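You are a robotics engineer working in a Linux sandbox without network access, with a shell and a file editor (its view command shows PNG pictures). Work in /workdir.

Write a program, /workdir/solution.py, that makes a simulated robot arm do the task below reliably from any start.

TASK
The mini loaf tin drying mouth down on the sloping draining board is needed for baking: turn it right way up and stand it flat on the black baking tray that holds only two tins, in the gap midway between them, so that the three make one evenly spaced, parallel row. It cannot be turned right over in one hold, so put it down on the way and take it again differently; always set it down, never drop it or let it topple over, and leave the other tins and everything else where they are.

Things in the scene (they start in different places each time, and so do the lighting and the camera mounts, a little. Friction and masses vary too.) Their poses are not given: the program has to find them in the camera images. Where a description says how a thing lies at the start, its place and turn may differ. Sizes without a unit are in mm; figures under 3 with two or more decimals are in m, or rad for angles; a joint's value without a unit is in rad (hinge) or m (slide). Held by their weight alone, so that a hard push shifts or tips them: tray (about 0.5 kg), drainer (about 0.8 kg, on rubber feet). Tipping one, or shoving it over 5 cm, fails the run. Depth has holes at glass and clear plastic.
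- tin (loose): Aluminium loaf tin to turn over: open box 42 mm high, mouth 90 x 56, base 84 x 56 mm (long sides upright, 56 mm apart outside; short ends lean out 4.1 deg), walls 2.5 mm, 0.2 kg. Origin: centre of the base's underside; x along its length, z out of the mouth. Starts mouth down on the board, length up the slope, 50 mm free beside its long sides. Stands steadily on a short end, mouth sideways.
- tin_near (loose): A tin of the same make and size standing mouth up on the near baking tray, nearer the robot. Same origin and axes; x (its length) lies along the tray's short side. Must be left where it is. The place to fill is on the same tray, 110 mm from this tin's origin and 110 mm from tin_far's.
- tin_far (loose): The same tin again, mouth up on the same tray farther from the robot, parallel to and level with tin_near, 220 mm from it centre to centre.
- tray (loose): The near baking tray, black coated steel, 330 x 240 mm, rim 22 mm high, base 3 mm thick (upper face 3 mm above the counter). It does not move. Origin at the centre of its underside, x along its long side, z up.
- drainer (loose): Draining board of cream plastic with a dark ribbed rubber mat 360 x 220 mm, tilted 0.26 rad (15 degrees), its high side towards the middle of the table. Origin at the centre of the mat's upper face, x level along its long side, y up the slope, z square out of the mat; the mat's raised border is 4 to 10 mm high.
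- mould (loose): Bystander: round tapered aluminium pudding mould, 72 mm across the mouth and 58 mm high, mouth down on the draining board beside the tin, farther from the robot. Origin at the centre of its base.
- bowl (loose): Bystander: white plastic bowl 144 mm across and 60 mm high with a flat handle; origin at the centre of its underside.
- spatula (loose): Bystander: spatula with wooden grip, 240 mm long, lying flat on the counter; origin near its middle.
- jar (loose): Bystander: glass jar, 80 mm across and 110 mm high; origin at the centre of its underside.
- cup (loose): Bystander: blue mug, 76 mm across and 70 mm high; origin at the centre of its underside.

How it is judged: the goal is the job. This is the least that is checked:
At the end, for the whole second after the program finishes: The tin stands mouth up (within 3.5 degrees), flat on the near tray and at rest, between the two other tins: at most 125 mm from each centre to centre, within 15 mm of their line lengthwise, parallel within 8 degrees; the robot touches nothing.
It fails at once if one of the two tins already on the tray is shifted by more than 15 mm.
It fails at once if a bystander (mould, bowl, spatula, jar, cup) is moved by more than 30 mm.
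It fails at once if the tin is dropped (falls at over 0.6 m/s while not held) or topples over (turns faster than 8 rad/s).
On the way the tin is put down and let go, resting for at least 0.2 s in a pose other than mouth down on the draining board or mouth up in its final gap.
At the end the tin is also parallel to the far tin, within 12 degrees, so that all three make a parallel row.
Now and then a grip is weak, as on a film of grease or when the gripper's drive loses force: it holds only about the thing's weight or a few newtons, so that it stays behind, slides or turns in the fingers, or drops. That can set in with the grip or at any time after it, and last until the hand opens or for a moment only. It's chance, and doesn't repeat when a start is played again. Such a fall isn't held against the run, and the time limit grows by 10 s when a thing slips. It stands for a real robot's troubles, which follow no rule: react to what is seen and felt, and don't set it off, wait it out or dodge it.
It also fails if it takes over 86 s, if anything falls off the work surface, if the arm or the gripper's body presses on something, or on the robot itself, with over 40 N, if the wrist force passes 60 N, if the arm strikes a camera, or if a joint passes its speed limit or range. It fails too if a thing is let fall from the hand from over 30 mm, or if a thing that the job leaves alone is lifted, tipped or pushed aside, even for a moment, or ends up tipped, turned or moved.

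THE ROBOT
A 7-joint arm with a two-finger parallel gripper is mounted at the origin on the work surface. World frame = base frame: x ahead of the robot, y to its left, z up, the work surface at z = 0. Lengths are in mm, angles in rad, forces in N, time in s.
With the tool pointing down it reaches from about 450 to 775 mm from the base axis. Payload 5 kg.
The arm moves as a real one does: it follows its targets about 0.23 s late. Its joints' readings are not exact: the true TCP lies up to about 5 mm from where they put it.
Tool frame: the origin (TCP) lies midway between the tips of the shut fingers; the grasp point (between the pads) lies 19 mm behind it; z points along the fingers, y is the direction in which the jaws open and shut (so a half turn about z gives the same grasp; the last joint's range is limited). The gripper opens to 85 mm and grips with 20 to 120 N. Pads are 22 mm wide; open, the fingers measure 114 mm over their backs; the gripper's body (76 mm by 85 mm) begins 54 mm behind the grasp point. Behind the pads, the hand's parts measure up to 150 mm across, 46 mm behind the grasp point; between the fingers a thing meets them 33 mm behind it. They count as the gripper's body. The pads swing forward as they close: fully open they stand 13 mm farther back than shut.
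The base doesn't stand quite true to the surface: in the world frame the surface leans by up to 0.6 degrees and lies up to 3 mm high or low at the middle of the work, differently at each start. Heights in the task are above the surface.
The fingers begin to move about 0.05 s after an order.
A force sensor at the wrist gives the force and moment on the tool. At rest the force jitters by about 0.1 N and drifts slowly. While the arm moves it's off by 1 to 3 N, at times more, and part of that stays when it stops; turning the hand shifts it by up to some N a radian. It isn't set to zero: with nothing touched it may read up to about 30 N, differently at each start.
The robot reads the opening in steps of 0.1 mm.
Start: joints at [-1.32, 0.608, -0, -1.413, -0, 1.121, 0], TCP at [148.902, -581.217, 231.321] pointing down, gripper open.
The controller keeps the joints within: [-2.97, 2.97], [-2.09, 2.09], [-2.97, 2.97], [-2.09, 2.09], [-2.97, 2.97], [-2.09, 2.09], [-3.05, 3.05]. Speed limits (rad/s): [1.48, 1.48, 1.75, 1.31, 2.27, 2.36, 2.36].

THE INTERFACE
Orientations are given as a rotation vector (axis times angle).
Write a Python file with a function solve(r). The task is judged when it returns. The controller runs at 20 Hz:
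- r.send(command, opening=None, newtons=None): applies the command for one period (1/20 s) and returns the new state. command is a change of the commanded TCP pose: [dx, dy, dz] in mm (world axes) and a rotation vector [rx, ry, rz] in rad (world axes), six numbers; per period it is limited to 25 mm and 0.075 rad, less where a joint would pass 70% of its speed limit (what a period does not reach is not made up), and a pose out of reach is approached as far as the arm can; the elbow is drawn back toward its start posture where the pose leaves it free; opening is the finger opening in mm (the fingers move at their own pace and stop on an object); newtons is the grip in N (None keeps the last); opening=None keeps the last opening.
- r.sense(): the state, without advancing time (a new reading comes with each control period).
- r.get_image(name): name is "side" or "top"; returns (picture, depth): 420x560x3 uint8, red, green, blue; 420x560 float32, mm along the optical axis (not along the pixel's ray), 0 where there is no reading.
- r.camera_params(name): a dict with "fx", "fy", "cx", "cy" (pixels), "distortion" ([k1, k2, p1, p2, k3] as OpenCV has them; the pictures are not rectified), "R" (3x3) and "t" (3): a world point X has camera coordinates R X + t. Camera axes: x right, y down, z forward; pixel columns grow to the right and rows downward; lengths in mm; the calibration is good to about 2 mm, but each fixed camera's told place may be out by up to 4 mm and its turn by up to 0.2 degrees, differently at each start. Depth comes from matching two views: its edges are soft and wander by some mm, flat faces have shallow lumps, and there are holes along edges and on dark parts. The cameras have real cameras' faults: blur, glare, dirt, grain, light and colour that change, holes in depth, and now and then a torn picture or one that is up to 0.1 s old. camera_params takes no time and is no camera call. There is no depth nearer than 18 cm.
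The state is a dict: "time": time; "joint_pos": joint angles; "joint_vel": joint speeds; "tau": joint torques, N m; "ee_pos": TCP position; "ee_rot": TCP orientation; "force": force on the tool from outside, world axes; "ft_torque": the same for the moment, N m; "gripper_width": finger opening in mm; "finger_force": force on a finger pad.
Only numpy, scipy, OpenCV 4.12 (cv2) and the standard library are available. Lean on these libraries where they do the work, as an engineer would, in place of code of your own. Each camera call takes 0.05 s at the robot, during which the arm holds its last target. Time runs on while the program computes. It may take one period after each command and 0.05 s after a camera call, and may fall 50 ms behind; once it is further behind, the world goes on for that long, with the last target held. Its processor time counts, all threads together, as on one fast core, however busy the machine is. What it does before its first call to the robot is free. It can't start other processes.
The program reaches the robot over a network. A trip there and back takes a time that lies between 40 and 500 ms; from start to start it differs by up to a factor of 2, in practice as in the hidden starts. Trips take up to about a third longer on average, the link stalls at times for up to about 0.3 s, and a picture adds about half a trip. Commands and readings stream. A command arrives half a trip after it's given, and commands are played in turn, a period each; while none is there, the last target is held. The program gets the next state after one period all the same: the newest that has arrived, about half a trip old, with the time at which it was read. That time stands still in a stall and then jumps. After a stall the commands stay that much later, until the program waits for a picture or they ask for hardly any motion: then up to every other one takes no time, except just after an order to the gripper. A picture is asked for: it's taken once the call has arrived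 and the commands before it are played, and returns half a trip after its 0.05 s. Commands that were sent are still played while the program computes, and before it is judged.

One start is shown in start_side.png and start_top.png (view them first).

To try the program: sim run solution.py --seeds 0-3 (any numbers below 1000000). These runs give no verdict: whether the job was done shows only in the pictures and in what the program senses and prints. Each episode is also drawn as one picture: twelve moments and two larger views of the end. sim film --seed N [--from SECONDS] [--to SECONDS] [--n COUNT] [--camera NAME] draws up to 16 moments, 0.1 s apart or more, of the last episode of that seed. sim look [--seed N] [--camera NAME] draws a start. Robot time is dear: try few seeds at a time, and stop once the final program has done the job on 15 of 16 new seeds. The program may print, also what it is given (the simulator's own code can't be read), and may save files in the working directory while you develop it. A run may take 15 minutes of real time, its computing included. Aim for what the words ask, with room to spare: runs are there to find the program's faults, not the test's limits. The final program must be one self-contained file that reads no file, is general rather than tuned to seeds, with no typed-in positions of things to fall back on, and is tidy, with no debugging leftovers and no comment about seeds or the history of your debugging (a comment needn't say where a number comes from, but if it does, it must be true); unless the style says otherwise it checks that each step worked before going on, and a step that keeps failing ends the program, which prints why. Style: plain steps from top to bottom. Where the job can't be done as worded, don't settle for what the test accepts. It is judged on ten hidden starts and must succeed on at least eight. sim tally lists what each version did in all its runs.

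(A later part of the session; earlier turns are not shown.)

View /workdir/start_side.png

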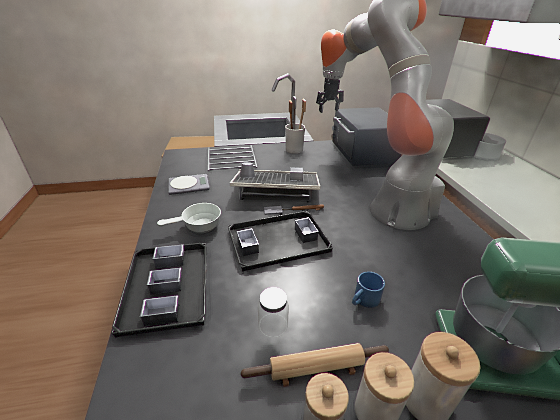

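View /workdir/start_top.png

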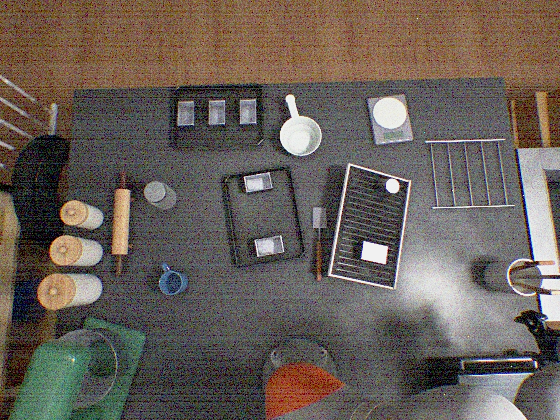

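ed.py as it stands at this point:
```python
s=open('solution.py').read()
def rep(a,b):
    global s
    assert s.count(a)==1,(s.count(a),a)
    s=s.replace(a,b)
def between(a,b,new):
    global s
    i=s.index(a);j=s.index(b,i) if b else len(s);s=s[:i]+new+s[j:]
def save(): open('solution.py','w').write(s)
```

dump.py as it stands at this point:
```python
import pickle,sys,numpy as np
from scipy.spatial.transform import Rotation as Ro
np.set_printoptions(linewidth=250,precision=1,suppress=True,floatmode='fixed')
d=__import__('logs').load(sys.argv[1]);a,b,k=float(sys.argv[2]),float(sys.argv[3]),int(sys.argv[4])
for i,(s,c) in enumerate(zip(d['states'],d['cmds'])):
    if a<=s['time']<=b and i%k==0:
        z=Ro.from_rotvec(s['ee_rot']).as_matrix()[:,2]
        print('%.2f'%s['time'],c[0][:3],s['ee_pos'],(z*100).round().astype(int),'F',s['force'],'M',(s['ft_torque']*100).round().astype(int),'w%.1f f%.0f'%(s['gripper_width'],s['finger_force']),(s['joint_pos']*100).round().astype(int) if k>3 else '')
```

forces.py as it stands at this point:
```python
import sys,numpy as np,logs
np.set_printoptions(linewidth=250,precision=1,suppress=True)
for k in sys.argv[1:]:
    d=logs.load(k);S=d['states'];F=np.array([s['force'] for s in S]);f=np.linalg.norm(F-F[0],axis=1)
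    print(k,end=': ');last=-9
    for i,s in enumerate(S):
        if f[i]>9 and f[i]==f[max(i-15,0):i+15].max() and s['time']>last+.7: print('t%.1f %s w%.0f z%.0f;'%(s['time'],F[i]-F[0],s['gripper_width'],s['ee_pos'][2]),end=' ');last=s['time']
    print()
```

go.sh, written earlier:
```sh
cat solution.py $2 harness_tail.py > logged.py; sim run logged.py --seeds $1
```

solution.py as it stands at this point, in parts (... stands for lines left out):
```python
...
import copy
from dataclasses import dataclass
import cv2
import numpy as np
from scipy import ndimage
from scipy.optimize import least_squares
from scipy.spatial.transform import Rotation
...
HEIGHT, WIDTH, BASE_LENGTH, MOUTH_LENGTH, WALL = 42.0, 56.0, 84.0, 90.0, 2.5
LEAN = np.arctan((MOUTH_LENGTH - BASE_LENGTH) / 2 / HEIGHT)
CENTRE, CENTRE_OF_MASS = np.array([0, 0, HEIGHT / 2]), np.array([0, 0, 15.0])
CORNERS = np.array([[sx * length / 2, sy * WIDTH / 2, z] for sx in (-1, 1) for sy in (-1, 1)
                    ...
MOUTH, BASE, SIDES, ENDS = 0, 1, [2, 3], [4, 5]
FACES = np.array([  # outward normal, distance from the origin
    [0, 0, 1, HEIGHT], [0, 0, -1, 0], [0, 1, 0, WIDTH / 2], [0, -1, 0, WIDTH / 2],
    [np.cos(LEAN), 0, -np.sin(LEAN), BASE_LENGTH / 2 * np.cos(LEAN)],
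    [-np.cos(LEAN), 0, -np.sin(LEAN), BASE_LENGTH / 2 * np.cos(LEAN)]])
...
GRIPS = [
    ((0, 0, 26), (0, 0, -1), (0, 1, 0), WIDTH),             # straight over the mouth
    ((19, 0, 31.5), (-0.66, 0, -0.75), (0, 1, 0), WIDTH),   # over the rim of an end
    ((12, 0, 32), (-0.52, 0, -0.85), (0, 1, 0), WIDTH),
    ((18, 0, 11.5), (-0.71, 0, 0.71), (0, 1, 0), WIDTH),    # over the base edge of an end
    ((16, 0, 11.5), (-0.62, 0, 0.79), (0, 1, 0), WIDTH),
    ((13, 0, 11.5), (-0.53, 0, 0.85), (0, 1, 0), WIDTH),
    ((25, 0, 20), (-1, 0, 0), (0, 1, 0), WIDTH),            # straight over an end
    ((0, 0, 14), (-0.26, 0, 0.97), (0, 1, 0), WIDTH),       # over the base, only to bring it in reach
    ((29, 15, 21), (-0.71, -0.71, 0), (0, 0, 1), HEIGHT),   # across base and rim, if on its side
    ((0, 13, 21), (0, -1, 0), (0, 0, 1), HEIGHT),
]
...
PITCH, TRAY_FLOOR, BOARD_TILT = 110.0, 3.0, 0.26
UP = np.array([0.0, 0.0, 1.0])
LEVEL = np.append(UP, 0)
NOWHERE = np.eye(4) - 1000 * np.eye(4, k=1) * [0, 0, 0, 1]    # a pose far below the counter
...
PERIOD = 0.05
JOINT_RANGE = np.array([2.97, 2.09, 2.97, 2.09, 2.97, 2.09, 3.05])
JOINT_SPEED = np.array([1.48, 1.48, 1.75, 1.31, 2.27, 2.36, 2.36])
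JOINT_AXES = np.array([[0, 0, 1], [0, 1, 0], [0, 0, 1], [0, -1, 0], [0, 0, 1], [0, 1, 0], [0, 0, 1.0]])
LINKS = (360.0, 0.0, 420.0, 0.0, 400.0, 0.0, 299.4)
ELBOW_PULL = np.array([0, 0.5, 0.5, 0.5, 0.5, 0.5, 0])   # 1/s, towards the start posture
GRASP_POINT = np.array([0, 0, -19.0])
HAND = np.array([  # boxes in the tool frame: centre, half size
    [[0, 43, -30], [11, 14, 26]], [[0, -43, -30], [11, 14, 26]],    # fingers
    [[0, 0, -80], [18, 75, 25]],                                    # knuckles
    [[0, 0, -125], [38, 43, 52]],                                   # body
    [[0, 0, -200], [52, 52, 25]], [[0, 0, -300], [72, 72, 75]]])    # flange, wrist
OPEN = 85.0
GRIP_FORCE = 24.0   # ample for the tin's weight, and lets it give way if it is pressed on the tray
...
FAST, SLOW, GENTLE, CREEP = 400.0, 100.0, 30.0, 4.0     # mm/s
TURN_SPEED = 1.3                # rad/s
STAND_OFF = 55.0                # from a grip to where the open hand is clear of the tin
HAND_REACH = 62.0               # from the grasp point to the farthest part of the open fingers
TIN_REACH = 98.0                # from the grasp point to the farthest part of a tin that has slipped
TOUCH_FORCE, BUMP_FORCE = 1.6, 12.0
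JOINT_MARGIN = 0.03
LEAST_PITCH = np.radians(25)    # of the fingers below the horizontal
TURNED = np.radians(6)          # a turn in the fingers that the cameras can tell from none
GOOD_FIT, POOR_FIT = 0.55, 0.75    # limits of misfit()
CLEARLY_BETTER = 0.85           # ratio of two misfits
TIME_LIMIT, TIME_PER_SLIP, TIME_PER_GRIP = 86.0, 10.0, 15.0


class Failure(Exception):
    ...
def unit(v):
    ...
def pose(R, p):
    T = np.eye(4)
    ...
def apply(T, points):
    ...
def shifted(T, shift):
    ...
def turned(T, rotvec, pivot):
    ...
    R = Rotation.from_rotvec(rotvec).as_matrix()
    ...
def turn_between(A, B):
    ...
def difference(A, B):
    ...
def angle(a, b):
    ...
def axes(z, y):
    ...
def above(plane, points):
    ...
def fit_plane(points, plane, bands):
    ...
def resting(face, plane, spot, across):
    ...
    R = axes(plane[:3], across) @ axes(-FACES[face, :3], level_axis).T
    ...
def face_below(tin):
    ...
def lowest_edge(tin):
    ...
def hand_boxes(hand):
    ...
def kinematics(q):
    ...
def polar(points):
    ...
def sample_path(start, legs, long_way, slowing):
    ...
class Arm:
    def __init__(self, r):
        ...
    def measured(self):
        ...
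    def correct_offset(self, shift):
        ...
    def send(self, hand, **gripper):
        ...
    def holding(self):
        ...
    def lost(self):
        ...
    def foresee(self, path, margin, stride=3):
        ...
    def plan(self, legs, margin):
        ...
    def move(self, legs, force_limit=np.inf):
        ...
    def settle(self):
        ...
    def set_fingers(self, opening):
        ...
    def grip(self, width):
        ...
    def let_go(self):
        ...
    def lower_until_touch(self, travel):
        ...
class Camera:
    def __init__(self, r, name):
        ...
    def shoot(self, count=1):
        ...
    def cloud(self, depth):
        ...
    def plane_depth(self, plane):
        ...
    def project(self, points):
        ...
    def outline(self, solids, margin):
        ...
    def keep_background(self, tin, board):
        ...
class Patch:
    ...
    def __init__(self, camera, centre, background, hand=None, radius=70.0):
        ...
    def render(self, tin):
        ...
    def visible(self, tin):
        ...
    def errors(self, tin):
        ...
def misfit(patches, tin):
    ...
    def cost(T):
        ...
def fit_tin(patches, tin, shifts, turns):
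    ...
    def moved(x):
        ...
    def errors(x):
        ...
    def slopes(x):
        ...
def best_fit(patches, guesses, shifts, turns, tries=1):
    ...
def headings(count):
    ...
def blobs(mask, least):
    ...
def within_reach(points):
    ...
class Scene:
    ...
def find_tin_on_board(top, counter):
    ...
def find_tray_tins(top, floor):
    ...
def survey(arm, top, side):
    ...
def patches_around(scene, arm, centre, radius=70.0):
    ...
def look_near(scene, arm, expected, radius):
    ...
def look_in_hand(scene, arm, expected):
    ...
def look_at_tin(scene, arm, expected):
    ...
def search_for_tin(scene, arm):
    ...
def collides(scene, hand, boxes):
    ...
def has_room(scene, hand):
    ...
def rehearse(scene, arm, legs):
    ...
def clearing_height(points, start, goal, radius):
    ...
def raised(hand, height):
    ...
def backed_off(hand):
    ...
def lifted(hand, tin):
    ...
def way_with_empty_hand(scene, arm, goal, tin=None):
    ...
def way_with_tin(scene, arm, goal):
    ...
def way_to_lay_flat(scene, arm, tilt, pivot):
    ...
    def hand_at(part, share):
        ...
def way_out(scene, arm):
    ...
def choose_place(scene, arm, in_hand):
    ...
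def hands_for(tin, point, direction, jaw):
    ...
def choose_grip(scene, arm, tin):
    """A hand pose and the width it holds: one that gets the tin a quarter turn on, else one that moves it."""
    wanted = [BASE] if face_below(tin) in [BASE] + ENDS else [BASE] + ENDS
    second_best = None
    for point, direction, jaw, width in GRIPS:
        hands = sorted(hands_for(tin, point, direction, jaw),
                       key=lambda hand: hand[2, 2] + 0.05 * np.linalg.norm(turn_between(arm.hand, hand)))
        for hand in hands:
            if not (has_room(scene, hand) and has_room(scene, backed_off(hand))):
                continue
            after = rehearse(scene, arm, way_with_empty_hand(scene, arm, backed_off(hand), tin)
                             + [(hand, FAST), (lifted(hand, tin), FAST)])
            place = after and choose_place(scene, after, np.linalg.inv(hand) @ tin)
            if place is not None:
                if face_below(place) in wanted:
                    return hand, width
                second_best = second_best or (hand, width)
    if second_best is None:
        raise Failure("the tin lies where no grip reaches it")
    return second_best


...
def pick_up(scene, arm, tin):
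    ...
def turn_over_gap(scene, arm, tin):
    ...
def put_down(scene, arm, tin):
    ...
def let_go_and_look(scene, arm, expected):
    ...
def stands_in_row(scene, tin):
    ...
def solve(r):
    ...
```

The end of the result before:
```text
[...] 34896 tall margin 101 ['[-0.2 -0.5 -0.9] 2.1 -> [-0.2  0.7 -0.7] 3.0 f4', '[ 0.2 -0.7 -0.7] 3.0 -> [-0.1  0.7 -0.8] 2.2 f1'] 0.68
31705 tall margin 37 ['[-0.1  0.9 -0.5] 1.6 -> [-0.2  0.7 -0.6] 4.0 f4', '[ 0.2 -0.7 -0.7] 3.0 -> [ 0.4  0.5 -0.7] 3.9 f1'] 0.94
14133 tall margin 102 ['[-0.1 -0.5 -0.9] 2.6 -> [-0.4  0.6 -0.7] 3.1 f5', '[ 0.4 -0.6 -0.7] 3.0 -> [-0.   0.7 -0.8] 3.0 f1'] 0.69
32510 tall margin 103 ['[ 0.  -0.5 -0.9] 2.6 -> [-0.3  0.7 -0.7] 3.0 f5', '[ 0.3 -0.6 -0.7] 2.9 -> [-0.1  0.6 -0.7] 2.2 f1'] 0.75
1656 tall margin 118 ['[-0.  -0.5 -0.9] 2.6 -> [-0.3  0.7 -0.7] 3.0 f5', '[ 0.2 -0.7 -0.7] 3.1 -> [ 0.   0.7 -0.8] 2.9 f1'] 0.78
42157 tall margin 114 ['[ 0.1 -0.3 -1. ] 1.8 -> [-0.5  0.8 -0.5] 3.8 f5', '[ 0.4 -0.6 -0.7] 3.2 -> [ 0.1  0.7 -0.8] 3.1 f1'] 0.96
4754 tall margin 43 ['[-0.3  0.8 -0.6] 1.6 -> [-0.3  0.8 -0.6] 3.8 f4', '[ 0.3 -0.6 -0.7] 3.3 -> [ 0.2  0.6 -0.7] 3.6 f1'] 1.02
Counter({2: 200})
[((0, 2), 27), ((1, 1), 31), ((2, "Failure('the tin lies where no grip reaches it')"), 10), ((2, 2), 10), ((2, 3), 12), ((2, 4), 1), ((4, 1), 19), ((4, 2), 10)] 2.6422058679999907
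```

```bash
cd /workdir; cat > edit5.py <<'E'
from ed import *
between('''    second_best = None
''','    if second_best is None','''    options = [(hand, width, rank) for rank, (*grip, width) in enumerate(GRIPS) for hand in hands_for(tin, *grip)]
    # Low approaches come last, as they sweep the wrist over the neighbourhood.
    options.sort(key=lambda option: (-option[0][2, 2] < np.sin(LOW_PITCH), option[2],
                                     np.linalg.norm(turn_between(arm.hand, option[0]))))
    second_best = None
    for hand, width, _ in options:
        if not (has_room(scene, hand) and has_room(scene, backed_off(hand))):
            continue
        legs = way_with_empty_hand(scene, arm, backed_off(hand), tin) + [(hand, FAST), (lifted(hand, tin), FAST)]
        after = rehearse(scene, arm, legs)
        place = after and choose_place(scene, after, np.linalg.inv(hand) @ tin)
        if place is not None and face_below(place) in wanted:
            return hand, width
        if place is not None and second_best is None:
            second_best = hand, width
''')
rep('LEAST_PITCH = np.radians(25)    #','LEAST_PITCH, LOW_PITCH = np.radians([25, 40])   #')
save()
E
python edit5.py; OMP_NUM_THREADS=1 python stress.py 60 0;  time sh go.sh 9-14 | grep -v -e peaks.\\[ -e DBG.board -e side.shift
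```

```text
45053 tall margin 99 ['[-0.2 -0.5 -0.9] 2.5 -> [-0.4  0.6 -0.6] 3.0 f4', '[ 0.4 -0.6 -0.7] 2.9 -> [ 0.1  0.6 -0.7] 3.4 f1'] 0.63
13303 tall margin 77 ['[-0.  -0.5 -0.9] 2.2 -> [-0.3  0.7 -0.7] 3.1 f5', '[ 0.2 -0.7 -0.7] 2.8 -> [-0.1  0.7 -0.7] 2.2 f1'] 0.60
38350 tall margin 116 ['[-0.1 -0.5 -0.9] 2.5 -> [-0.2  0.7 -0.7] 2.9 f4', '[ 0.2 -0.7 -0.7] 3.0 -> [-0.1  0.6 -0.8] 2.1 f1'] 0.61
34896 tall margin 101 ['[-0.2 -0.5 -0.9] 2.1 -> [-0.2  0.7 -0.7] 3.0 f4', '[ 0.2 -0.7 -0.7] 3.0 -> [-0.1  0.7 -0.8] 2.2 f1'] 0.66
31705 tall margin 124 ['[-0.  -0.3 -1. ] 2.1 -> [ 0.3 -0.8 -0.5] 4.0 f5', '[-0.2  0.7 -0.7] 3.3 -> [ 0.4  0.5 -0.7] 3.4 f1'] 1.01
14133 tall margin 102 ['[-0.1 -0.5 -0.9] 2.6 -> [-0.4  0.6 -0.7] 3.1 f5', '[ 0.4 -0.6 -0.7] 3.0 -> [-0.   0.7 -0.8] 3.0 f1'] 0.77
32510 tall margin 103 ['[ 0.  -0.5 -0.9] 2.6 -> [-0.3  0.7 -0.7] 3.0 f5', '[ 0.3 -0.6 -0.7] 2.9 -> [-0.1  0.6 -0.7] 2.2 f1'] 0.71
1656 tall margin 118 ['[-0.  -0.5 -0.9] 2.6 -> [-0.3  0.7 -0.7] 3.0 f5', '[ 0.2 -0.7 -0.7] 3.1 -> [ 0.   0.7 -0.8] 2.9 f1'] 0.74
42157 tall margin 114 ['[ 0.1 -0.3 -1. ] 1.8 -> [-0.5  0.8 -0.5] 3.8 f5', '[ 0.4 -0.6 -0.7] 3.2 -> [ 0.1  0.7 -0.8] 3.1 f1'] 0.75
4754 tall margin 119 ['[ 0.1 -0.3 -1. ] 1.9 -> [-0.3  0.8 -0.5] 3.2 f5', '[ 0.3 -0.6 -0.7] 3.3 -> [ 0.2  0.6 -0.7] 3.6 f1'] 0.89
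Counter({2: 60})
[] 0
seed 9: ran (46.71 s, 1.47 s of it while the program computed)
  peaks (forces smoothed over 0.04 s; joint_speed as a share of its limit): {'wrist_N': 13.37, 'joint_speed': 0.64}
  printed:
    log 42157
    DBG tin [ 375. -341.  110.] gap [496. 293.   5.] [-1.    0.08  0.  ]
    DBG row [-121.  -634.4  104.7] 12.0
    DBG in hand 13.1 0.3 [1.6 9.3 1.9] 0.0 [0.56, 0.54]
    DBG in hand 13.1 0.24 [ 1.5 10.9  2.7] -6.3 [0.55, 0.56]
    The tin has turned by 6 degrees in the fingers.
    DBG in hand 15.2 0.24 [ 0.5  0.2 -2. ] 0.0 [0.56, 0.59]
    DBG touch True 20.3 -2.4
    DBG in hand 20.3 0.35 [-0.1  0.3 -2. ] 0.0 [0.57, 0.46]
    DBG at rest 23.2 0.19 [-1.3  1.7  0. ] -0.4 [1.0, 1.0]
    DBG row [  9.4 -15.9  41. ] 35.0
    DBG in hand 35.7 0.23 [ 1.3 -0.6  2.7] 0.0 [0.49, 0.71]
    DBG touch True 41.6 -2.9
    DBG in hand 41.6 0.46 [ 1.4  1.  -2. ] 0.0 [0.52, 0.69]
    DBG at rest 44.5 0.32 [-0.7 -1.2  0. ] -0.9 [0.71, 1.0]
    DBG row [ 0.7 -0.2 -0.9] 0.9
    Done: the tin stands mouth up in the row.
seed 10: ran (45.91 s, 1.17 s of it while the program computed)
  peaks (forces smoothed over 0.04 s; joint_speed as a share of its limit): {'wrist_N': 14.81, 'joint_speed': 0.62}
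  printed:
    log 4754
    DBG tin [ 419. -309.  100.] gap [522. 219.   0.] [-0.94  0.34  0.01]
    DBG row [-102.9 -528.7   99.8] 40.0
    DBG in hand 12.9 0.29 [ 6.  -5.3 -0.5] 0.0 [0.36, 0.43]
    DBG touch True 18.3 -1.9
    DBG in hand 18.3 0.35 [-0.8  1.3 -0.8] 0.0 [0.38, 0.35]
    DBG at rest 21.3 0.14 [0.5 2.5 0. ] -1.8 [0.99, 0.95]
    DBG row [  7.4 -16.   41. ] 40.8
    DBG in hand 34.6 0.28 [-1.2 -8.4 -7.3] 0.0 [0.4, 0.73]
    DBG touch True 40.6 -1.1
    DBG in hand 40.6 0.41 [ 1.2  0.9 -0.3] 0.0 [0.42, 0.66]
    DBG at rest 43.7 0.38 [-0.3 -0.6  0. ] -0.3 [0.62, 1.0]
    DBG row [ 1.   0.3 -0.7] 0.3
    Done: the tin stands mouth up in the row.
seed 11: ran (48.94 s, 1.28 s of it while the program computed)
  peaks (forces smoothed over 0.04 s; joint_speed as a share of its limit): {'wrist_N': 18.08, 'joint_speed': 0.58}
  printed:
    log 48266
    DBG tin [ 380. -411.   99.] gap [500. 294.  -2.] [-0.89  0.46 -0.  ]
    DBG row [-120.  -705.2  101.3] 45.5
    DBG in hand 14.2 0.25 [0.6 1.  4.3] 0.0 [0.42, 0.5]
    DBG touch True 19.9 -1.3
    DBG in hand 19.9 0.33 [ 0.5 -0.6  1. ] 0.0 [0.43, 0.37]
    DBG at rest 23.1 0.2 [-0.3  4.1  0. ] -0.1 [1.0, 1.0]
    DBG row [ 10.7 -14.4  41.6] 57.6
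    DBG in hand 36.9 0.25 [ 1.8 -2.  -4.2] 0.0 [0.44, 0.76]
    DBG touch True 43.4 -0.5
    DBG in hand 43.4 0.43 [ 0.  -0.2  1.2] 0.0 [0.46, 0.67]
    DBG at rest 46.6 0.33 [-1.6 -0.5  0. ] -0.6 [0.37, 0.93]
    DBG row [-1.6 -0.7 -0.4] 0.6
    Done: the tin stands mouth up in the row.
seed 12: ran (47.98 s, 1.18 s of it while the program computed)
  peaks (forces smoothed over 0.04 s; joint_speed as a share of its limit): {'wrist_N': 19.79, 'joint_speed': 0.62}
  printed:
    log 20394
    DBG tin [ 504. -221.  108.] gap [539. 291.   4.] [-1.    0.06 -0.01]
    DBG row [ -34.7 -512.   104.3] 16.8
    DBG in hand 14.3 0.25 [ 4.9  3.2 -1.5] 0.0 [0.38, 0.59]
    DBG touch True 20.1 -0.7
    DBG in hand 20.1 0.32 [-0.3 -1.2 -1. ] 0.0 [0.4, 0.45]
    DBG at rest 23.4 0.21 [-1.5  4.   0. ] -1.6 [0.99, 1.0]
    DBG row [  7.3 -15.8  41.5] 30.4
    DBG in hand 35.9 0.22 [ 1.3  0.8 -3.6] 0.0 [0.5, 0.79]
    DBG touch True 42.3 -1.9
    DBG in hand 42.3 0.39 [-0.8  0.8 -2.2] 0.0 [0.5, 0.73]
    DBG at rest 45.5 0.37 [ 0.6 -0.8  0. ] -0.4 [0.71, 1.0]
    DBG row [-0.1  0.  -0.5] 0.4
    Done: the tin stands mouth up in the row.
seed 13: ran (48.63 s, 1.27 s of it while the program computed)
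  peaks (forces smoothed over 0.04 s; joint_speed as a share of its limit): {'wrist_N': 20.5, 'joint_speed': 0.62}
  printed:
    log 39074
    DBG tin [ 357. -307.   98.] gap [492. 280.   6.] [ 1.    0.04 -0.  ]
    DBG row [-135.7 -587.2   92.2] 3.2
    DBG in hand 13.7 0.26 [3.3 5.7 1.6] 0.0 [0.53, 0.52]
    DBG touch True 19.6 -1.8
    DBG in hand 19.6 0.36 [-0.3 -0.5 -2.7] 0.0 [0.52, 0.41]
    DBG at rest 23.0 0.17 [0.3 2.3 0. ] -0.8 [1.0, 0.99]
    DBG row [ 10.3 -16.7  41. ] 26.5
    DBG in hand 36.1 0.23 [ 0.8 -0.8 -3.6] 0.0 [0.49, 0.74]
    DBG touch True 43.0 -0.2
    DBG in hand 43.0 0.44 [ 0.5  1.7 -0. ] 0.0 [0.5, 0.7]
    DBG at rest 46.3 0.29 [-0.5 -1.3  0. ] -0.3 [0.71, 1.0]
    DBG row [ 0.   0.4 -0.8] 0.3
    Done: the tin stands mouth up in the row.
seed 14: ran (44.5 s, 1.17 s of it while the program computed)
  peaks (forces smoothed over 0.04 s; joint_speed as a share of its limit): {'wrist_N': 14.25, 'joint_speed': 0.62}
  printed:
    log 13178
    DBG tin [ 481. -251.  107.] gap [463. 319.   4.] [0.99 0.13 0.  ]
    DBG row [  18.3 -569.9  103.1] 3.8
    DBG in hand 13.4 0.25 [ 1.2  6.5 -1.1] 0.0 [0.45, 0.58]
    DBG touch True 18.3 -2.7
    DBG in hand 18.3 0.31 [-0.4  0.6 -0.3] 0.0 [0.48, 0.5]
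    DBG at rest 21.3 0.18 [-2.3  0.5  0. ] 0.6 [1.0, 1.0]
    DBG row [  9.1 -15.9  41.8] 27.9
    DBG in hand 33.5 0.24 [-1.2  3.1 -2.4] 0.0 [0.52, 0.73]
    DBG touch True 39.5 -2.4
    DBG in hand 39.5 0.42 [ 2.  -0.4 -0.9] 0.0 [0.51, 0.65]
    DBG at rest 42.3 0.34 [-0.7 -0.7  0. ] -1.6 [0.72, 1.0]
    DBG row [ 1.3 -1.2 -0.2] 1.6
    Done: the tin stands mouth up in the row.
seed 9 drawn, picture: /workdir/pics/film_25_9.png
seed 10 drawn, picture: /workdir/pics/film_25_10.png
seed 11 drawn, picture: /workdir/pics/film_25_11.png
seed 12 drawn, picture: /workdir/pics/film_25_12.png
seed 13 drawn, picture: /workdir/pics/film_25_13.png
seed 14 drawn, picture: /workdir/pics/film_25_14.png
6 run

real	4m30.395s
user	0m0.053s
sys	0m0.022s
```

View /workdir/pics/film_25_11.png

```bash
cd /workdir; cat > inject.py <<'E'

# test harness only: loosen the fingers at a chosen moment of a chosen grip
_CASES = {42157: (1, 38, 56.6, 3), 4754: (2, 45, 56.6, 3), 48266: (1, 55, 64, 6), 20394: (2, 50, 64, 6)}
_send = Arm.send
def _bad_send(self, hand, **g):
    if not hasattr(self, '_n'):
        self._n = self._k = 0; self._was = False
        self._case = _CASES.get(int(abs(self.r.camera_params('top')['t'][0]) * 1000), (0, 0, 0, 0))
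    now = self.held_width is not None
    if now and not self._was: self._n += 1; self._k = 0
    self._was = now; self._k += 1
    n, k, w, length = self._case
    if now and self._n == n:
        if self._k == k: g = dict(opening=w); print('INJECT', round(self.state['time'], 1))
        if self._k == k + length: g = dict(opening=0.0)
    _send(self, hand, **g)
Arm.send = _bad_send
E
time sh go.sh 9-12 inject.py | grep -v -e peaks.\\[ -e DBG.board -e side.shift
```

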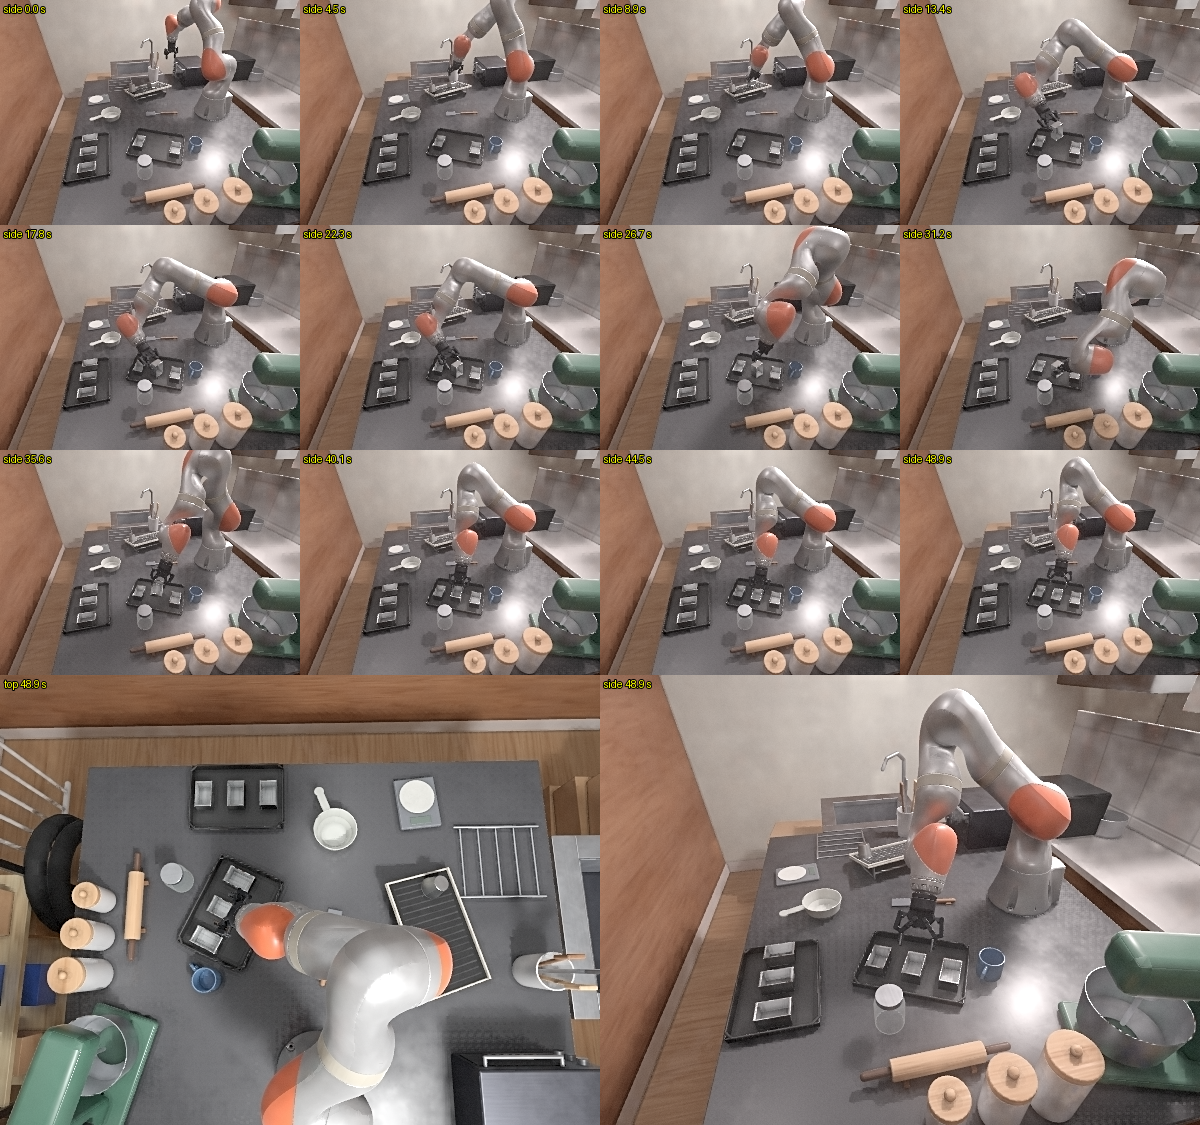

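```text
seed 9: ran (61.63 s, 1.95 s of it while the program computed)
  peaks (forces smoothed over 0.04 s; joint_speed as a share of its limit): {'wrist_N': 13.3, 'joint_speed': 0.64}
  printed:
    log 42157
    DBG tin [ 374. -341.  110.] gap [495. 293.   5.] [-1.    0.09  0.  ]
    DBG row [-121.4 -634.5  104.7] 12.7
    INJECT 9.0
    The tin is not in the fingers.
    DBG search [ 370. -336.  100.] [np.float64(0.33), np.float64(0.64), np.float64(0.63), np.float64(0.95)] 0.32 2.0
    DBG search [371. 743.  66.] [np.float64(1.0), np.float64(1.49), np.float64(1.0), np.float64(1.0)] 1.0 0.0
    DBG row [-124.3 -632.2  105.3] 12.2
    DBG in hand 29.6 0.28 [5.1 4.9 1.2] 0.0 [0.46, 0.49]
    DBG touch True 34.7 -2.8
    DBG in hand 34.7 0.4 [-0.4 -0.1 -1. ] 0.0 [0.51, 0.37]
    DBG at rest 37.7 0.19 [-2.2  3.5  0. ] 0.5 [1.0, 1.0]
    DBG row [  8.4 -14.4  40.7] 36.1
    DBG in hand 50.4 0.24 [2.3 0.1 2.8] 0.0 [0.5, 0.73]
    DBG touch True 56.3 -3.0
    DBG in hand 56.3 0.45 [ 1.   0.5 -0.9] 0.0 [0.51, 0.67]
    DBG at rest 59.4 0.33 [-0.  -2.1  0. ] 0.4 [0.68, 1.0]
    DBG row [ 0.9 -1.6 -1.2] 0.4
    Done: the tin stands mouth up in the row.
seed 10: ran (67.57 s, 1.59 s of it while the program computed)
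  peaks (forces smoothed over 0.04 s; joint_speed as a share of its limit): {'wrist_N': 27.03, 'joint_speed': 0.62}
  printed:
    log 4754
    DBG tin [ 419. -309.  100.] gap [522. 219.   0.] [-0.94  0.33  0.01]
    DBG row [-102.7 -528.3   99.9] 41.4
    DBG in hand 12.9 0.28 [ 6.9 -5.1 -0.9] 0.0 [0.34, 0.44]
    DBG touch True 18.4 -1.9
    DBG in hand 18.4 0.31 [-2.   1.6 -0.6] 0.0 [0.39, 0.34]
    DBG at rest 21.4 0.2 [-0.4  1.9  0. ] -0.9 [0.99, 0.95]
    DBG row [  5.7 -16.2  40.9] 41.3
    INJECT 31.4
    The tin is not in the fingers.
    DBG search [521. 211.  49.] [np.float64(0.88), np.float64(0.95), np.float64(0.7), np.float64(0.24)] 0.22 4.0
    DBG search [523. 235.  53.] [np.float64(0.88), np.float64(0.94), np.float64(0.69), np.float64(0.2)] 0.2 1.0
    DBG row [15.   3.1 40.9] 80.4
    DBG in hand 56.4 0.2 [ 1.9  9.1 -9.9] 0.0 [0.55]
    DBG touch True 62.4 -1.1
    DBG in hand 62.4 0.61 [-1.7  0.1 -1.9] 0.0 [0.37]
    DBG at rest 65.3 0.45 [2.1 0.4 0. ] -3.6 [0.86]
    DBG row [ 0.5  0.5 -0.8] 3.6
    Done: the tin stands mouth up in the row.
seed 11: ran (66.02 s, 1.85 s of it while the program computed)
  peaks (forces smoothed over 0.04 s; joint_speed as a share of its limit): {'wrist_N': 13.09, 'joint_speed': 0.61}
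  printed:
    log 48266
    DBG tin [ 381. -412.   99.] gap [500. 294.  -2.] [-0.89  0.46 -0.  ]
    DBG row [-119.3 -706.2  101.1] 46.4
    INJECT 10.6
    The tin is not in the fingers.
    DBG search [ 472. -292.  107.] [np.float64(0.33), np.float64(0.62), np.float64(0.6), np.float64(0.86)] 0.31 7.0
    DBG row [ -27.2 -590.6  122. ] 25.8
    DBG in hand 31.7 0.34 [ 1.5 -3.5 -1. ] 0.0 [0.3, 0.51]
    DBG in hand 31.7 0.3 [ 1.8 -3.9 -1. ] -3.6 [0.26, 0.51]
    DBG touch True 36.9 -2.6
    DBG in hand 36.9 0.4 [ 1.3  0.2 -0.9] 0.0 [0.3, 0.39]
    DBG at rest 40.0 0.2 [-2.6  6.4  0. ] 2.2 [0.97, 1.0]
    DBG row [  9.9 -10.8  41.7] 60.2
    DBG in hand 54.1 0.24 [ 1.  -1.8 -4.2] 0.0 [0.27, 0.69]
    DBG touch True 60.5 -0.7
    DBG in hand 60.5 0.46 [ 0.3 -0.3  3. ] 0.0 [0.37, 0.54]
    DBG at rest 63.6 0.37 [-1.   0.5  0. ] 1.1 [0.49, 0.99]
    DBG row [-0.7  0.2 -0.3] 1.1
    Done: the tin stands mouth up in the row.
seed 12: ran (65.1 s, 1.32 s of it while the program computed)
  peaks (forces smoothed over 0.04 s; joint_speed as a share of its limit): {'wrist_N': 18.63, 'joint_speed': 0.6}
  printed:
    log 20394
    DBG tin [ 503. -221.  108.] gap [539. 291.   4.] [-1.    0.06 -0.01]
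    DBG row [ -35.2 -512.1  104.4] 17.7
    DBG in hand 14.3 0.26 [ 4.8  2.9 -0.5] 0.0 [0.38, 0.58]
    DBG touch True 19.9 -1.1
    DBG in hand 19.9 0.33 [-0.7 -0.8 -0.7] 0.0 [0.35, 0.47]
    DBG at rest 23.2 0.21 [-0.1  4.2  0. ] -2.0 [0.99, 1.0]
    DBG row [  8.2 -15.3  41.6] 29.8
    INJECT 32.9
    The tin is not in the fingers.
    DBG search [562. 259.  25.] [np.float64(1.02), np.float64(0.46), np.float64(1.33), np.float64(1.65)] 0.45 3.0
    DBG search [687. 284.  32.] [np.float64(2.06), np.float64(1.26), np.float64(2.37), np.float64(2.06)] 0.81 6.0
    DBG row [ 21.3 -33.   -0.8] 8.5
    The tin is not in the fingers.
    DBG search [571. 260.  26.] [np.float64(1.12), np.float64(0.47), np.float64(1.42), np.float64(1.66)] 0.46 1.0
    DBG row [ 29.5 -32.6  -0.5] 5.3
    Stopped: the tin lies where no grip reaches it.
seed 9 drawn, picture: /workdir/pics/film_29_9.png
seed 10 drawn, picture: /workdir/pics/film_29_10.png
seed 11 drawn, picture: /workdir/pics/film_29_11.png
seed 12 drawn, picture: /workdir/pics/film_29_12.png
4 run

real	3m29.492s
user	0m0.059s
sys	0m0.020s
```

View /workdir/pics/film_29_12.png

```bash
cd /workdir; python dump.py 20394 32 65 10 | cut -c1-150; python forces.py 20394 4754
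```

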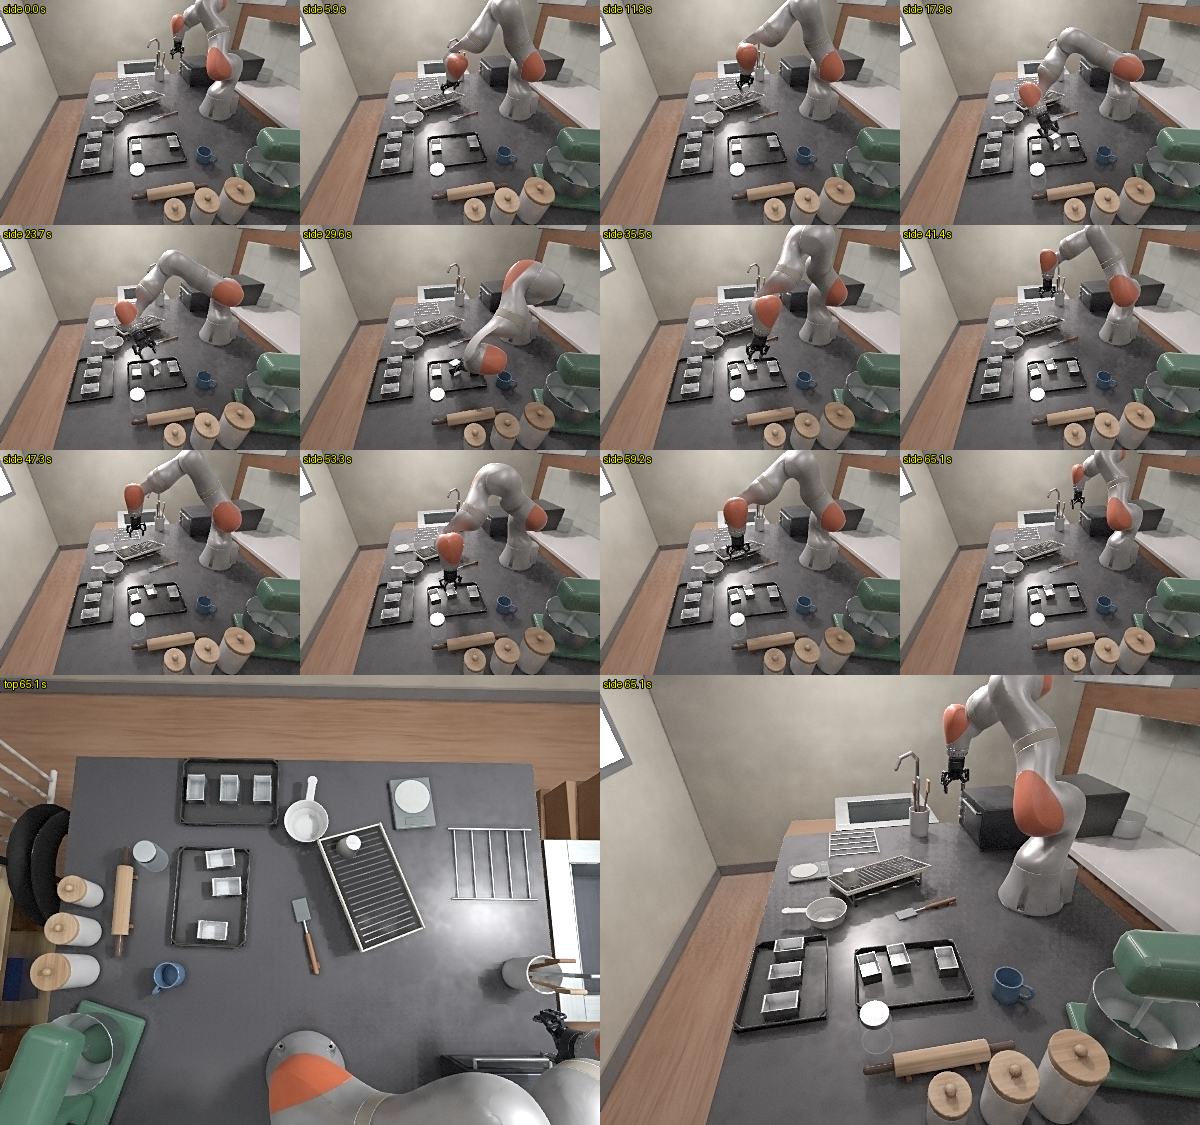

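```text
32.46 [ 0.1 -0.2 -0.7] [535.4 288.4 114.6] [ 32 -63 -71] F [ 2.3  7.6 -4.3] M [70 67  7] w55.6 f29 [ 104  102  -36 -131  -47  117  217]
32.94 [ 0.0 -0.1 -0.7] [535.5 288.1 113.5] [ 32 -60 -73] F [ 2.0  8.0 -4.6] M [60 67 10] w55.6 f29 [ 103   99  -35 -134  -46  113  218]
33.46 [-0.0 -0.1 -0.6] [536.0 286.4 106.0] [ 30 -40 -86] F [ 1.6  8.1 -1.9] M [ 4 48 14] w58.0 f0 [  94   86  -31 -149  -38   89  219]
33.96 [0.0 0.0 0.0] [535.4 285.6  98.3] [ 26 -11 -96] F [ 2.4  8.0 -2.0] M [-30  44  17] w32.0 f0 [  74   74  -18 -164  -22   63  210]
34.46 [0.0 0.0 0.0] [535.7 285.0  95.5] [ 22  10 -97] F [ 2.1  7.3 -1.7] M [-51  42  21] w0.0 f0 [  49   69    1 -172   -5   48  194]
34.96 [0.0 0.0 0.0] [536.0 285.1  95.7] [ 22  12 -97] F [ 2.5  7.6 -1.8] M [-53  43  23] w0.0 f0 [  47   69    3 -173   -3   47  192]
35.46 [0.0 0.0 0.0] [536.0 285.1  95.7] [ 22  12 -97] F [ 2.4  7.9 -1.8] M [-51  41  23] w47.0 f0 [  47   69    3 -173   -2   47  191]
35.93 [-0.7 -0.4  3.0] [536.0 285.1  95.7] [ 22  12 -97] F [ 2.5  7.8 -1.9] M [-51  41  22] w85.0 f0 [  47   69    2 -173   -2   47  191]
36.33 [-0.7 -0.4  3.0] [536.0 285.1  95.8] [ 22  12 -97] F [ 2.5  8.1 -2.3] M [-49  42  24] w85.0 f0 [  47   69    2 -173   -1   47  191]
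36.96 [0.0 0.0 0.0] [528.3 280.8 129.8] [ 22  12 -97] F [ 1.9  8.5 -2.1] M [-54  42  24] w85.0 f0 [  47   61    2 -175   -1   53  190]
37.44 [0.0 0.0 0.0] [524.1 278.5 148.3] [ 22  12 -97] F [ 2.3  7.6 -1.6] M [-51  40  21] w85.0 f0 [  47   57    2 -176   -1   56  190]
39.47 [  6.0 -18.6   1.4] [524.0 278.1 149.1] [ 22  12 -97] F [ 2.0  7.8 -1.7] M [-50  40  23] w85.0 f0 [  47   57    2 -176    0   56  190]
39.95 [ -0.4 -19.6   1.4] [562.9 188.3 158.6] [ 20  11 -97] F [ 2.8  9.6 -2.7] M [-48  37  24] w85.0 f0 [  26   57    5 -172    3   62  168]
40.47 [ -6.7 -18.5   1.4] [594.2  -7.3 173.4] [ 16   9 -98] F [ 1.6  6.5 -2.5] M [-48  29  25] w85.0 f0 [ -12   58    8 -165    8   76  128]
40.97 [-12.3 -15.4   1.5] [ 560.6 -199.9  187.9] [ 12   7 -99] F [ 3.1  7.5 -1.5] M [-44  27  26] w85.0 f0 [ -44   60    6 -156    9   90   92]
41.46 [-16.7 -10.7   1.5] [ 468.5 -369.3  202.1] [   8    4 -100] F [ 3.5  6.7 -0.7] M [-43  22  27] w85.0 f0 [ -73   61    3 -149    8  101   60]
41.96 [-7.2 -2.0  0.5] [ 324.4 -503.1  216.7] [   4    2 -100] F [ 3.9  6.7 -2.7] M [-40  21  28] w85.0 f0 [-101   62   -2 -144    6  108   28]
42.47 [0.0 0.0 0.0] [ 165.7 -577.7  229.7] [   0    0 -100] F [-0.5  6.8 -2.1] M [-38  29  27] w85.0 f0 [-126   61   -5 -141    4  112    0]
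44.96 [-0.0  0.0  0.0] [ 145.1 -583.5  231.3] [   0    0 -100] F [ 2.2  7.6 -2.3] M [-35  19  29] w85.0 f0 [-130   61   -4 -141    2  112   -2]
45.46 [17.3  8.2 -1.5] [ 146.3 -583.2  231.2] [   0    0 -100] F [ 0.8  7.4 -1.7] M [-36  24  29] w85.0 f0 [-130   61   -4 -141    2  112   -2]
45.94 [13.9 13.3 -1.5] [ 255.9 -545.1  221.9] [   0    0 -100] F [ 2.2  6.4 -3.7] M [-37  17  31] w85.0 f0 [-112   62   -2 -142    1  110   20]
46.47 [ 9.1 17.1 -1.5] [ 418.6 -435.1  206.3] [   0    0 -100] F [ 3.0  7.1 -1.6] M [-37  15  30] w85.0 f0 [ -81   64    1 -143    0  107   57]
46.94 [ 3.3 19.2 -1.5] [ 530.6 -291.3  191.9] [   0    0 -100] F [-0.4  8.8 -1.9] M [-35  12  29] w85.0 f0 [ -52   66    2 -143   -2  104   90]
47.46 [-2.9 19.3 -1.5] [ 596.3 -113.7  177.0] [   1    0 -100] F [ 4.2  8.6 -2.4] M [-37  16  32] w85.0 f0 [ -21   68    3 -144   -3  101  125]
47.96 [-1.3  2.9 -7.9] [606.4  55.5 163.7] [   1    0 -100] F [ 1.3  8.8 -2.3] M [-35  14  31] w85.0 f0 [   7   70    4 -144   -3   99  156]
48.47 [ 0.0  0.0 -0.3] [566.1 231.0 141.3] [   1    0 -100] F [ 2.7  9.6 -0.6] M [-23  22  29] w85.0 f0 [  37   74    4 -145   -4   95  189]
48.92 [0.0 0.0 0.0] [555.8 255.3  77.4] [   1    0 -100] F [ 1.2  8.7 -3.2] M [-34  15  29] w85.0 f0 [  42   83    3 -147   -3   84  194]
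49.46 [ 0.0 -0.0 -1.0] [555.5 255.8  65.1] [   1    0 -100] F [ 2.4  8.2 -1.5] M [-37  18  32] w85.0 f0 [  42   85    2 -147   -3   81  194]
49.97 [ 0.0 -0.0 -2.8] [555.5 255.9  64.3] [   1    0 -100] F [ 1.9  7.8 -1.1] M [-34  17  29] w85.0 f0 [  42   85    2 -147   -3   81  193]
50.47 [ 0.0 -0.0 -1.5] [555.7 255.8  43.8] [   1    0 -100] F [ 2.7  8.1 -1.8] M [-35  17  30] w85.0 f0 [  43   89    1 -147   -2   78  193]
50.92 [0.0 0.0 0.0] [555.9 255.8  22.9] [   1    0 -100] F [ 2.5  8.7 -1.3] M [-34  16  30] w85.0 f0 [  43   92    1 -146   -2   75  193]
51.47 [0.0 0.0 0.0] [556.0 255.7  10.6] [   1    0 -100] F [ 2.3  7.8 -1.9] M [-36  17  29] w85.0 f0 [  43   95    1 -146   -2   73  193]
51.95 [0.0 0.0 0.0] [556.0 255.7  10.0] [   1    0 -100] F [ 2.1  8.0 -1.7] M [-35  16  31] w70.5 f0 [  43   95    1 -146   -2   73  193]
52.47 [0.0 0.0 0.8] [556.1 255.8  10.0] [   1    0 -100] F [2.4 8.0 0.6] M [-34  23  28] w55.6 f31 [  43   95    0 -146   -1   73  193]
52.95 [0.0 0.0 4.5] [555.9 255.7  11.3] [   1    0 -100] F [ 2.3  7.8 -5.0] M [-35  18  30] w55.6 f29 [  43   94    0 -146   -1   73  192]
53.42 [0.0 0.0 0.0] [556.0 255.8  43.6] [   1    0 -100] F [ 1.2  7.6 -2.9] M [-36  17  31] w45.6 f0 [  43   89    0 -146   -1   78  192]
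53.97 [0.0 0.0 0.0] [556.0 255.7  61.1] [   1    0 -100] F [ 2.5  7.7 -1.8] M [-33  18  30] w0.0 f0 [  43   86    0 -147   -1   81  192]
54.45 [0.0 0.0 0.0] [556.0 255.7  61.4] [   1    0 -100] F [ 2.4  7.9 -1.9] M [-34  18  30] w30.7 f0 [  43   86    0 -147   -1   81  192]
54.97 [-0.0  0.0  0.8] [556.0 255.7  61.4] [   1    0 -100] F [ 2.3  8.2 -1.8] M [-35  18  32] w85.0 f0 [  43   86    0 -147   -1   81  192]
55.46 [-0.0  0.0  4.8] [555.9 255.7  63.1] [   1    0 -100] F [ 2.2  7.6 -2.0] M [-32  18  31] w85.0 f0 [  43   86    0 -147   -1   81  192]
55.93 [0.0 0.0 0.0] [555.8 255.9  98.9] [   1    0 -100] F [ 2.5  6.5 -2.8] M [-36  18  31] w85.0 f0 [  44   80    0 -146   -1   87  192]
57.96 [0.0 0.0 0.3] [555.4 255.8 116.4] [   1    0 -100] F [ 2.2  8.3 -1.9] M [-34  16  31] w85.0 f0 [  44   77    0 -146   -1   90  192]
58.46 [  6.0 -19.4   1.5] [555.4 255.8 118.4] [   1    0 -100] F [ 2.2  8.8 -2.7] M [-36  16  32] w85.0 f0 [  44   77    0 -146   -1   91  192]
58.97 [ -0.6 -20.2   1.5] [580.8 188.7 154.1] [   1    0 -100] F [ 5.0  7.7 -2.1] M [-28  18  30] w85.0 f0 [  32   72    0 -144    0   97  179]
59.45 [ -7.1 -18.8   1.5] [608.3   2.0 170.4] [   1    0 -100] F [ 2.4  7.3 -0.5] M [-34  13  31] w85.0 f0 [   1   69   -1 -144    1  100  144]
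59.95 [-12.8 -15.4   1.5] [ 573.7 -195.9  185.6] [   1    0 -100] F [ 3.1  9.3 -2.3] M [-38  14  32] w85.0 f0 [ -32   67   -2 -144    2  103  107]
60.47 [-17.0 -10.4   1.5] [ 473.0 -376.3  201.3] [   0    0 -100] F [ 2.5  8.6 -1.8] M [-36  13  30] w85.0 f0 [ -65   65   -4 -143    3  106   69]
60.96 [-7.2 -1.8  0.6] [ 326.9 -506.5  216.2] [   0    0 -100] F [ 4.9  7.0 -1.3] M [-38  14  29] w85.0 f0 [ -96   63   -5 -142    4  109   33]
61.46 [0.0 0.0 0.0] [ 167.1 -577.8  229.5] [   0    0 -100] F [-0.9  8.0 -2.0] M [-41  28  31] w85.0 f0 [-125   61   -6 -141    4  112    1]
20394: t53.4 [-8.3 -0.5  3.5] w53 z39; 
4754: t7.5 [-3.5  1.1  9.8] w56 z74; t33.5 [ 0.2  1.5 27.9] w39 z99;
```

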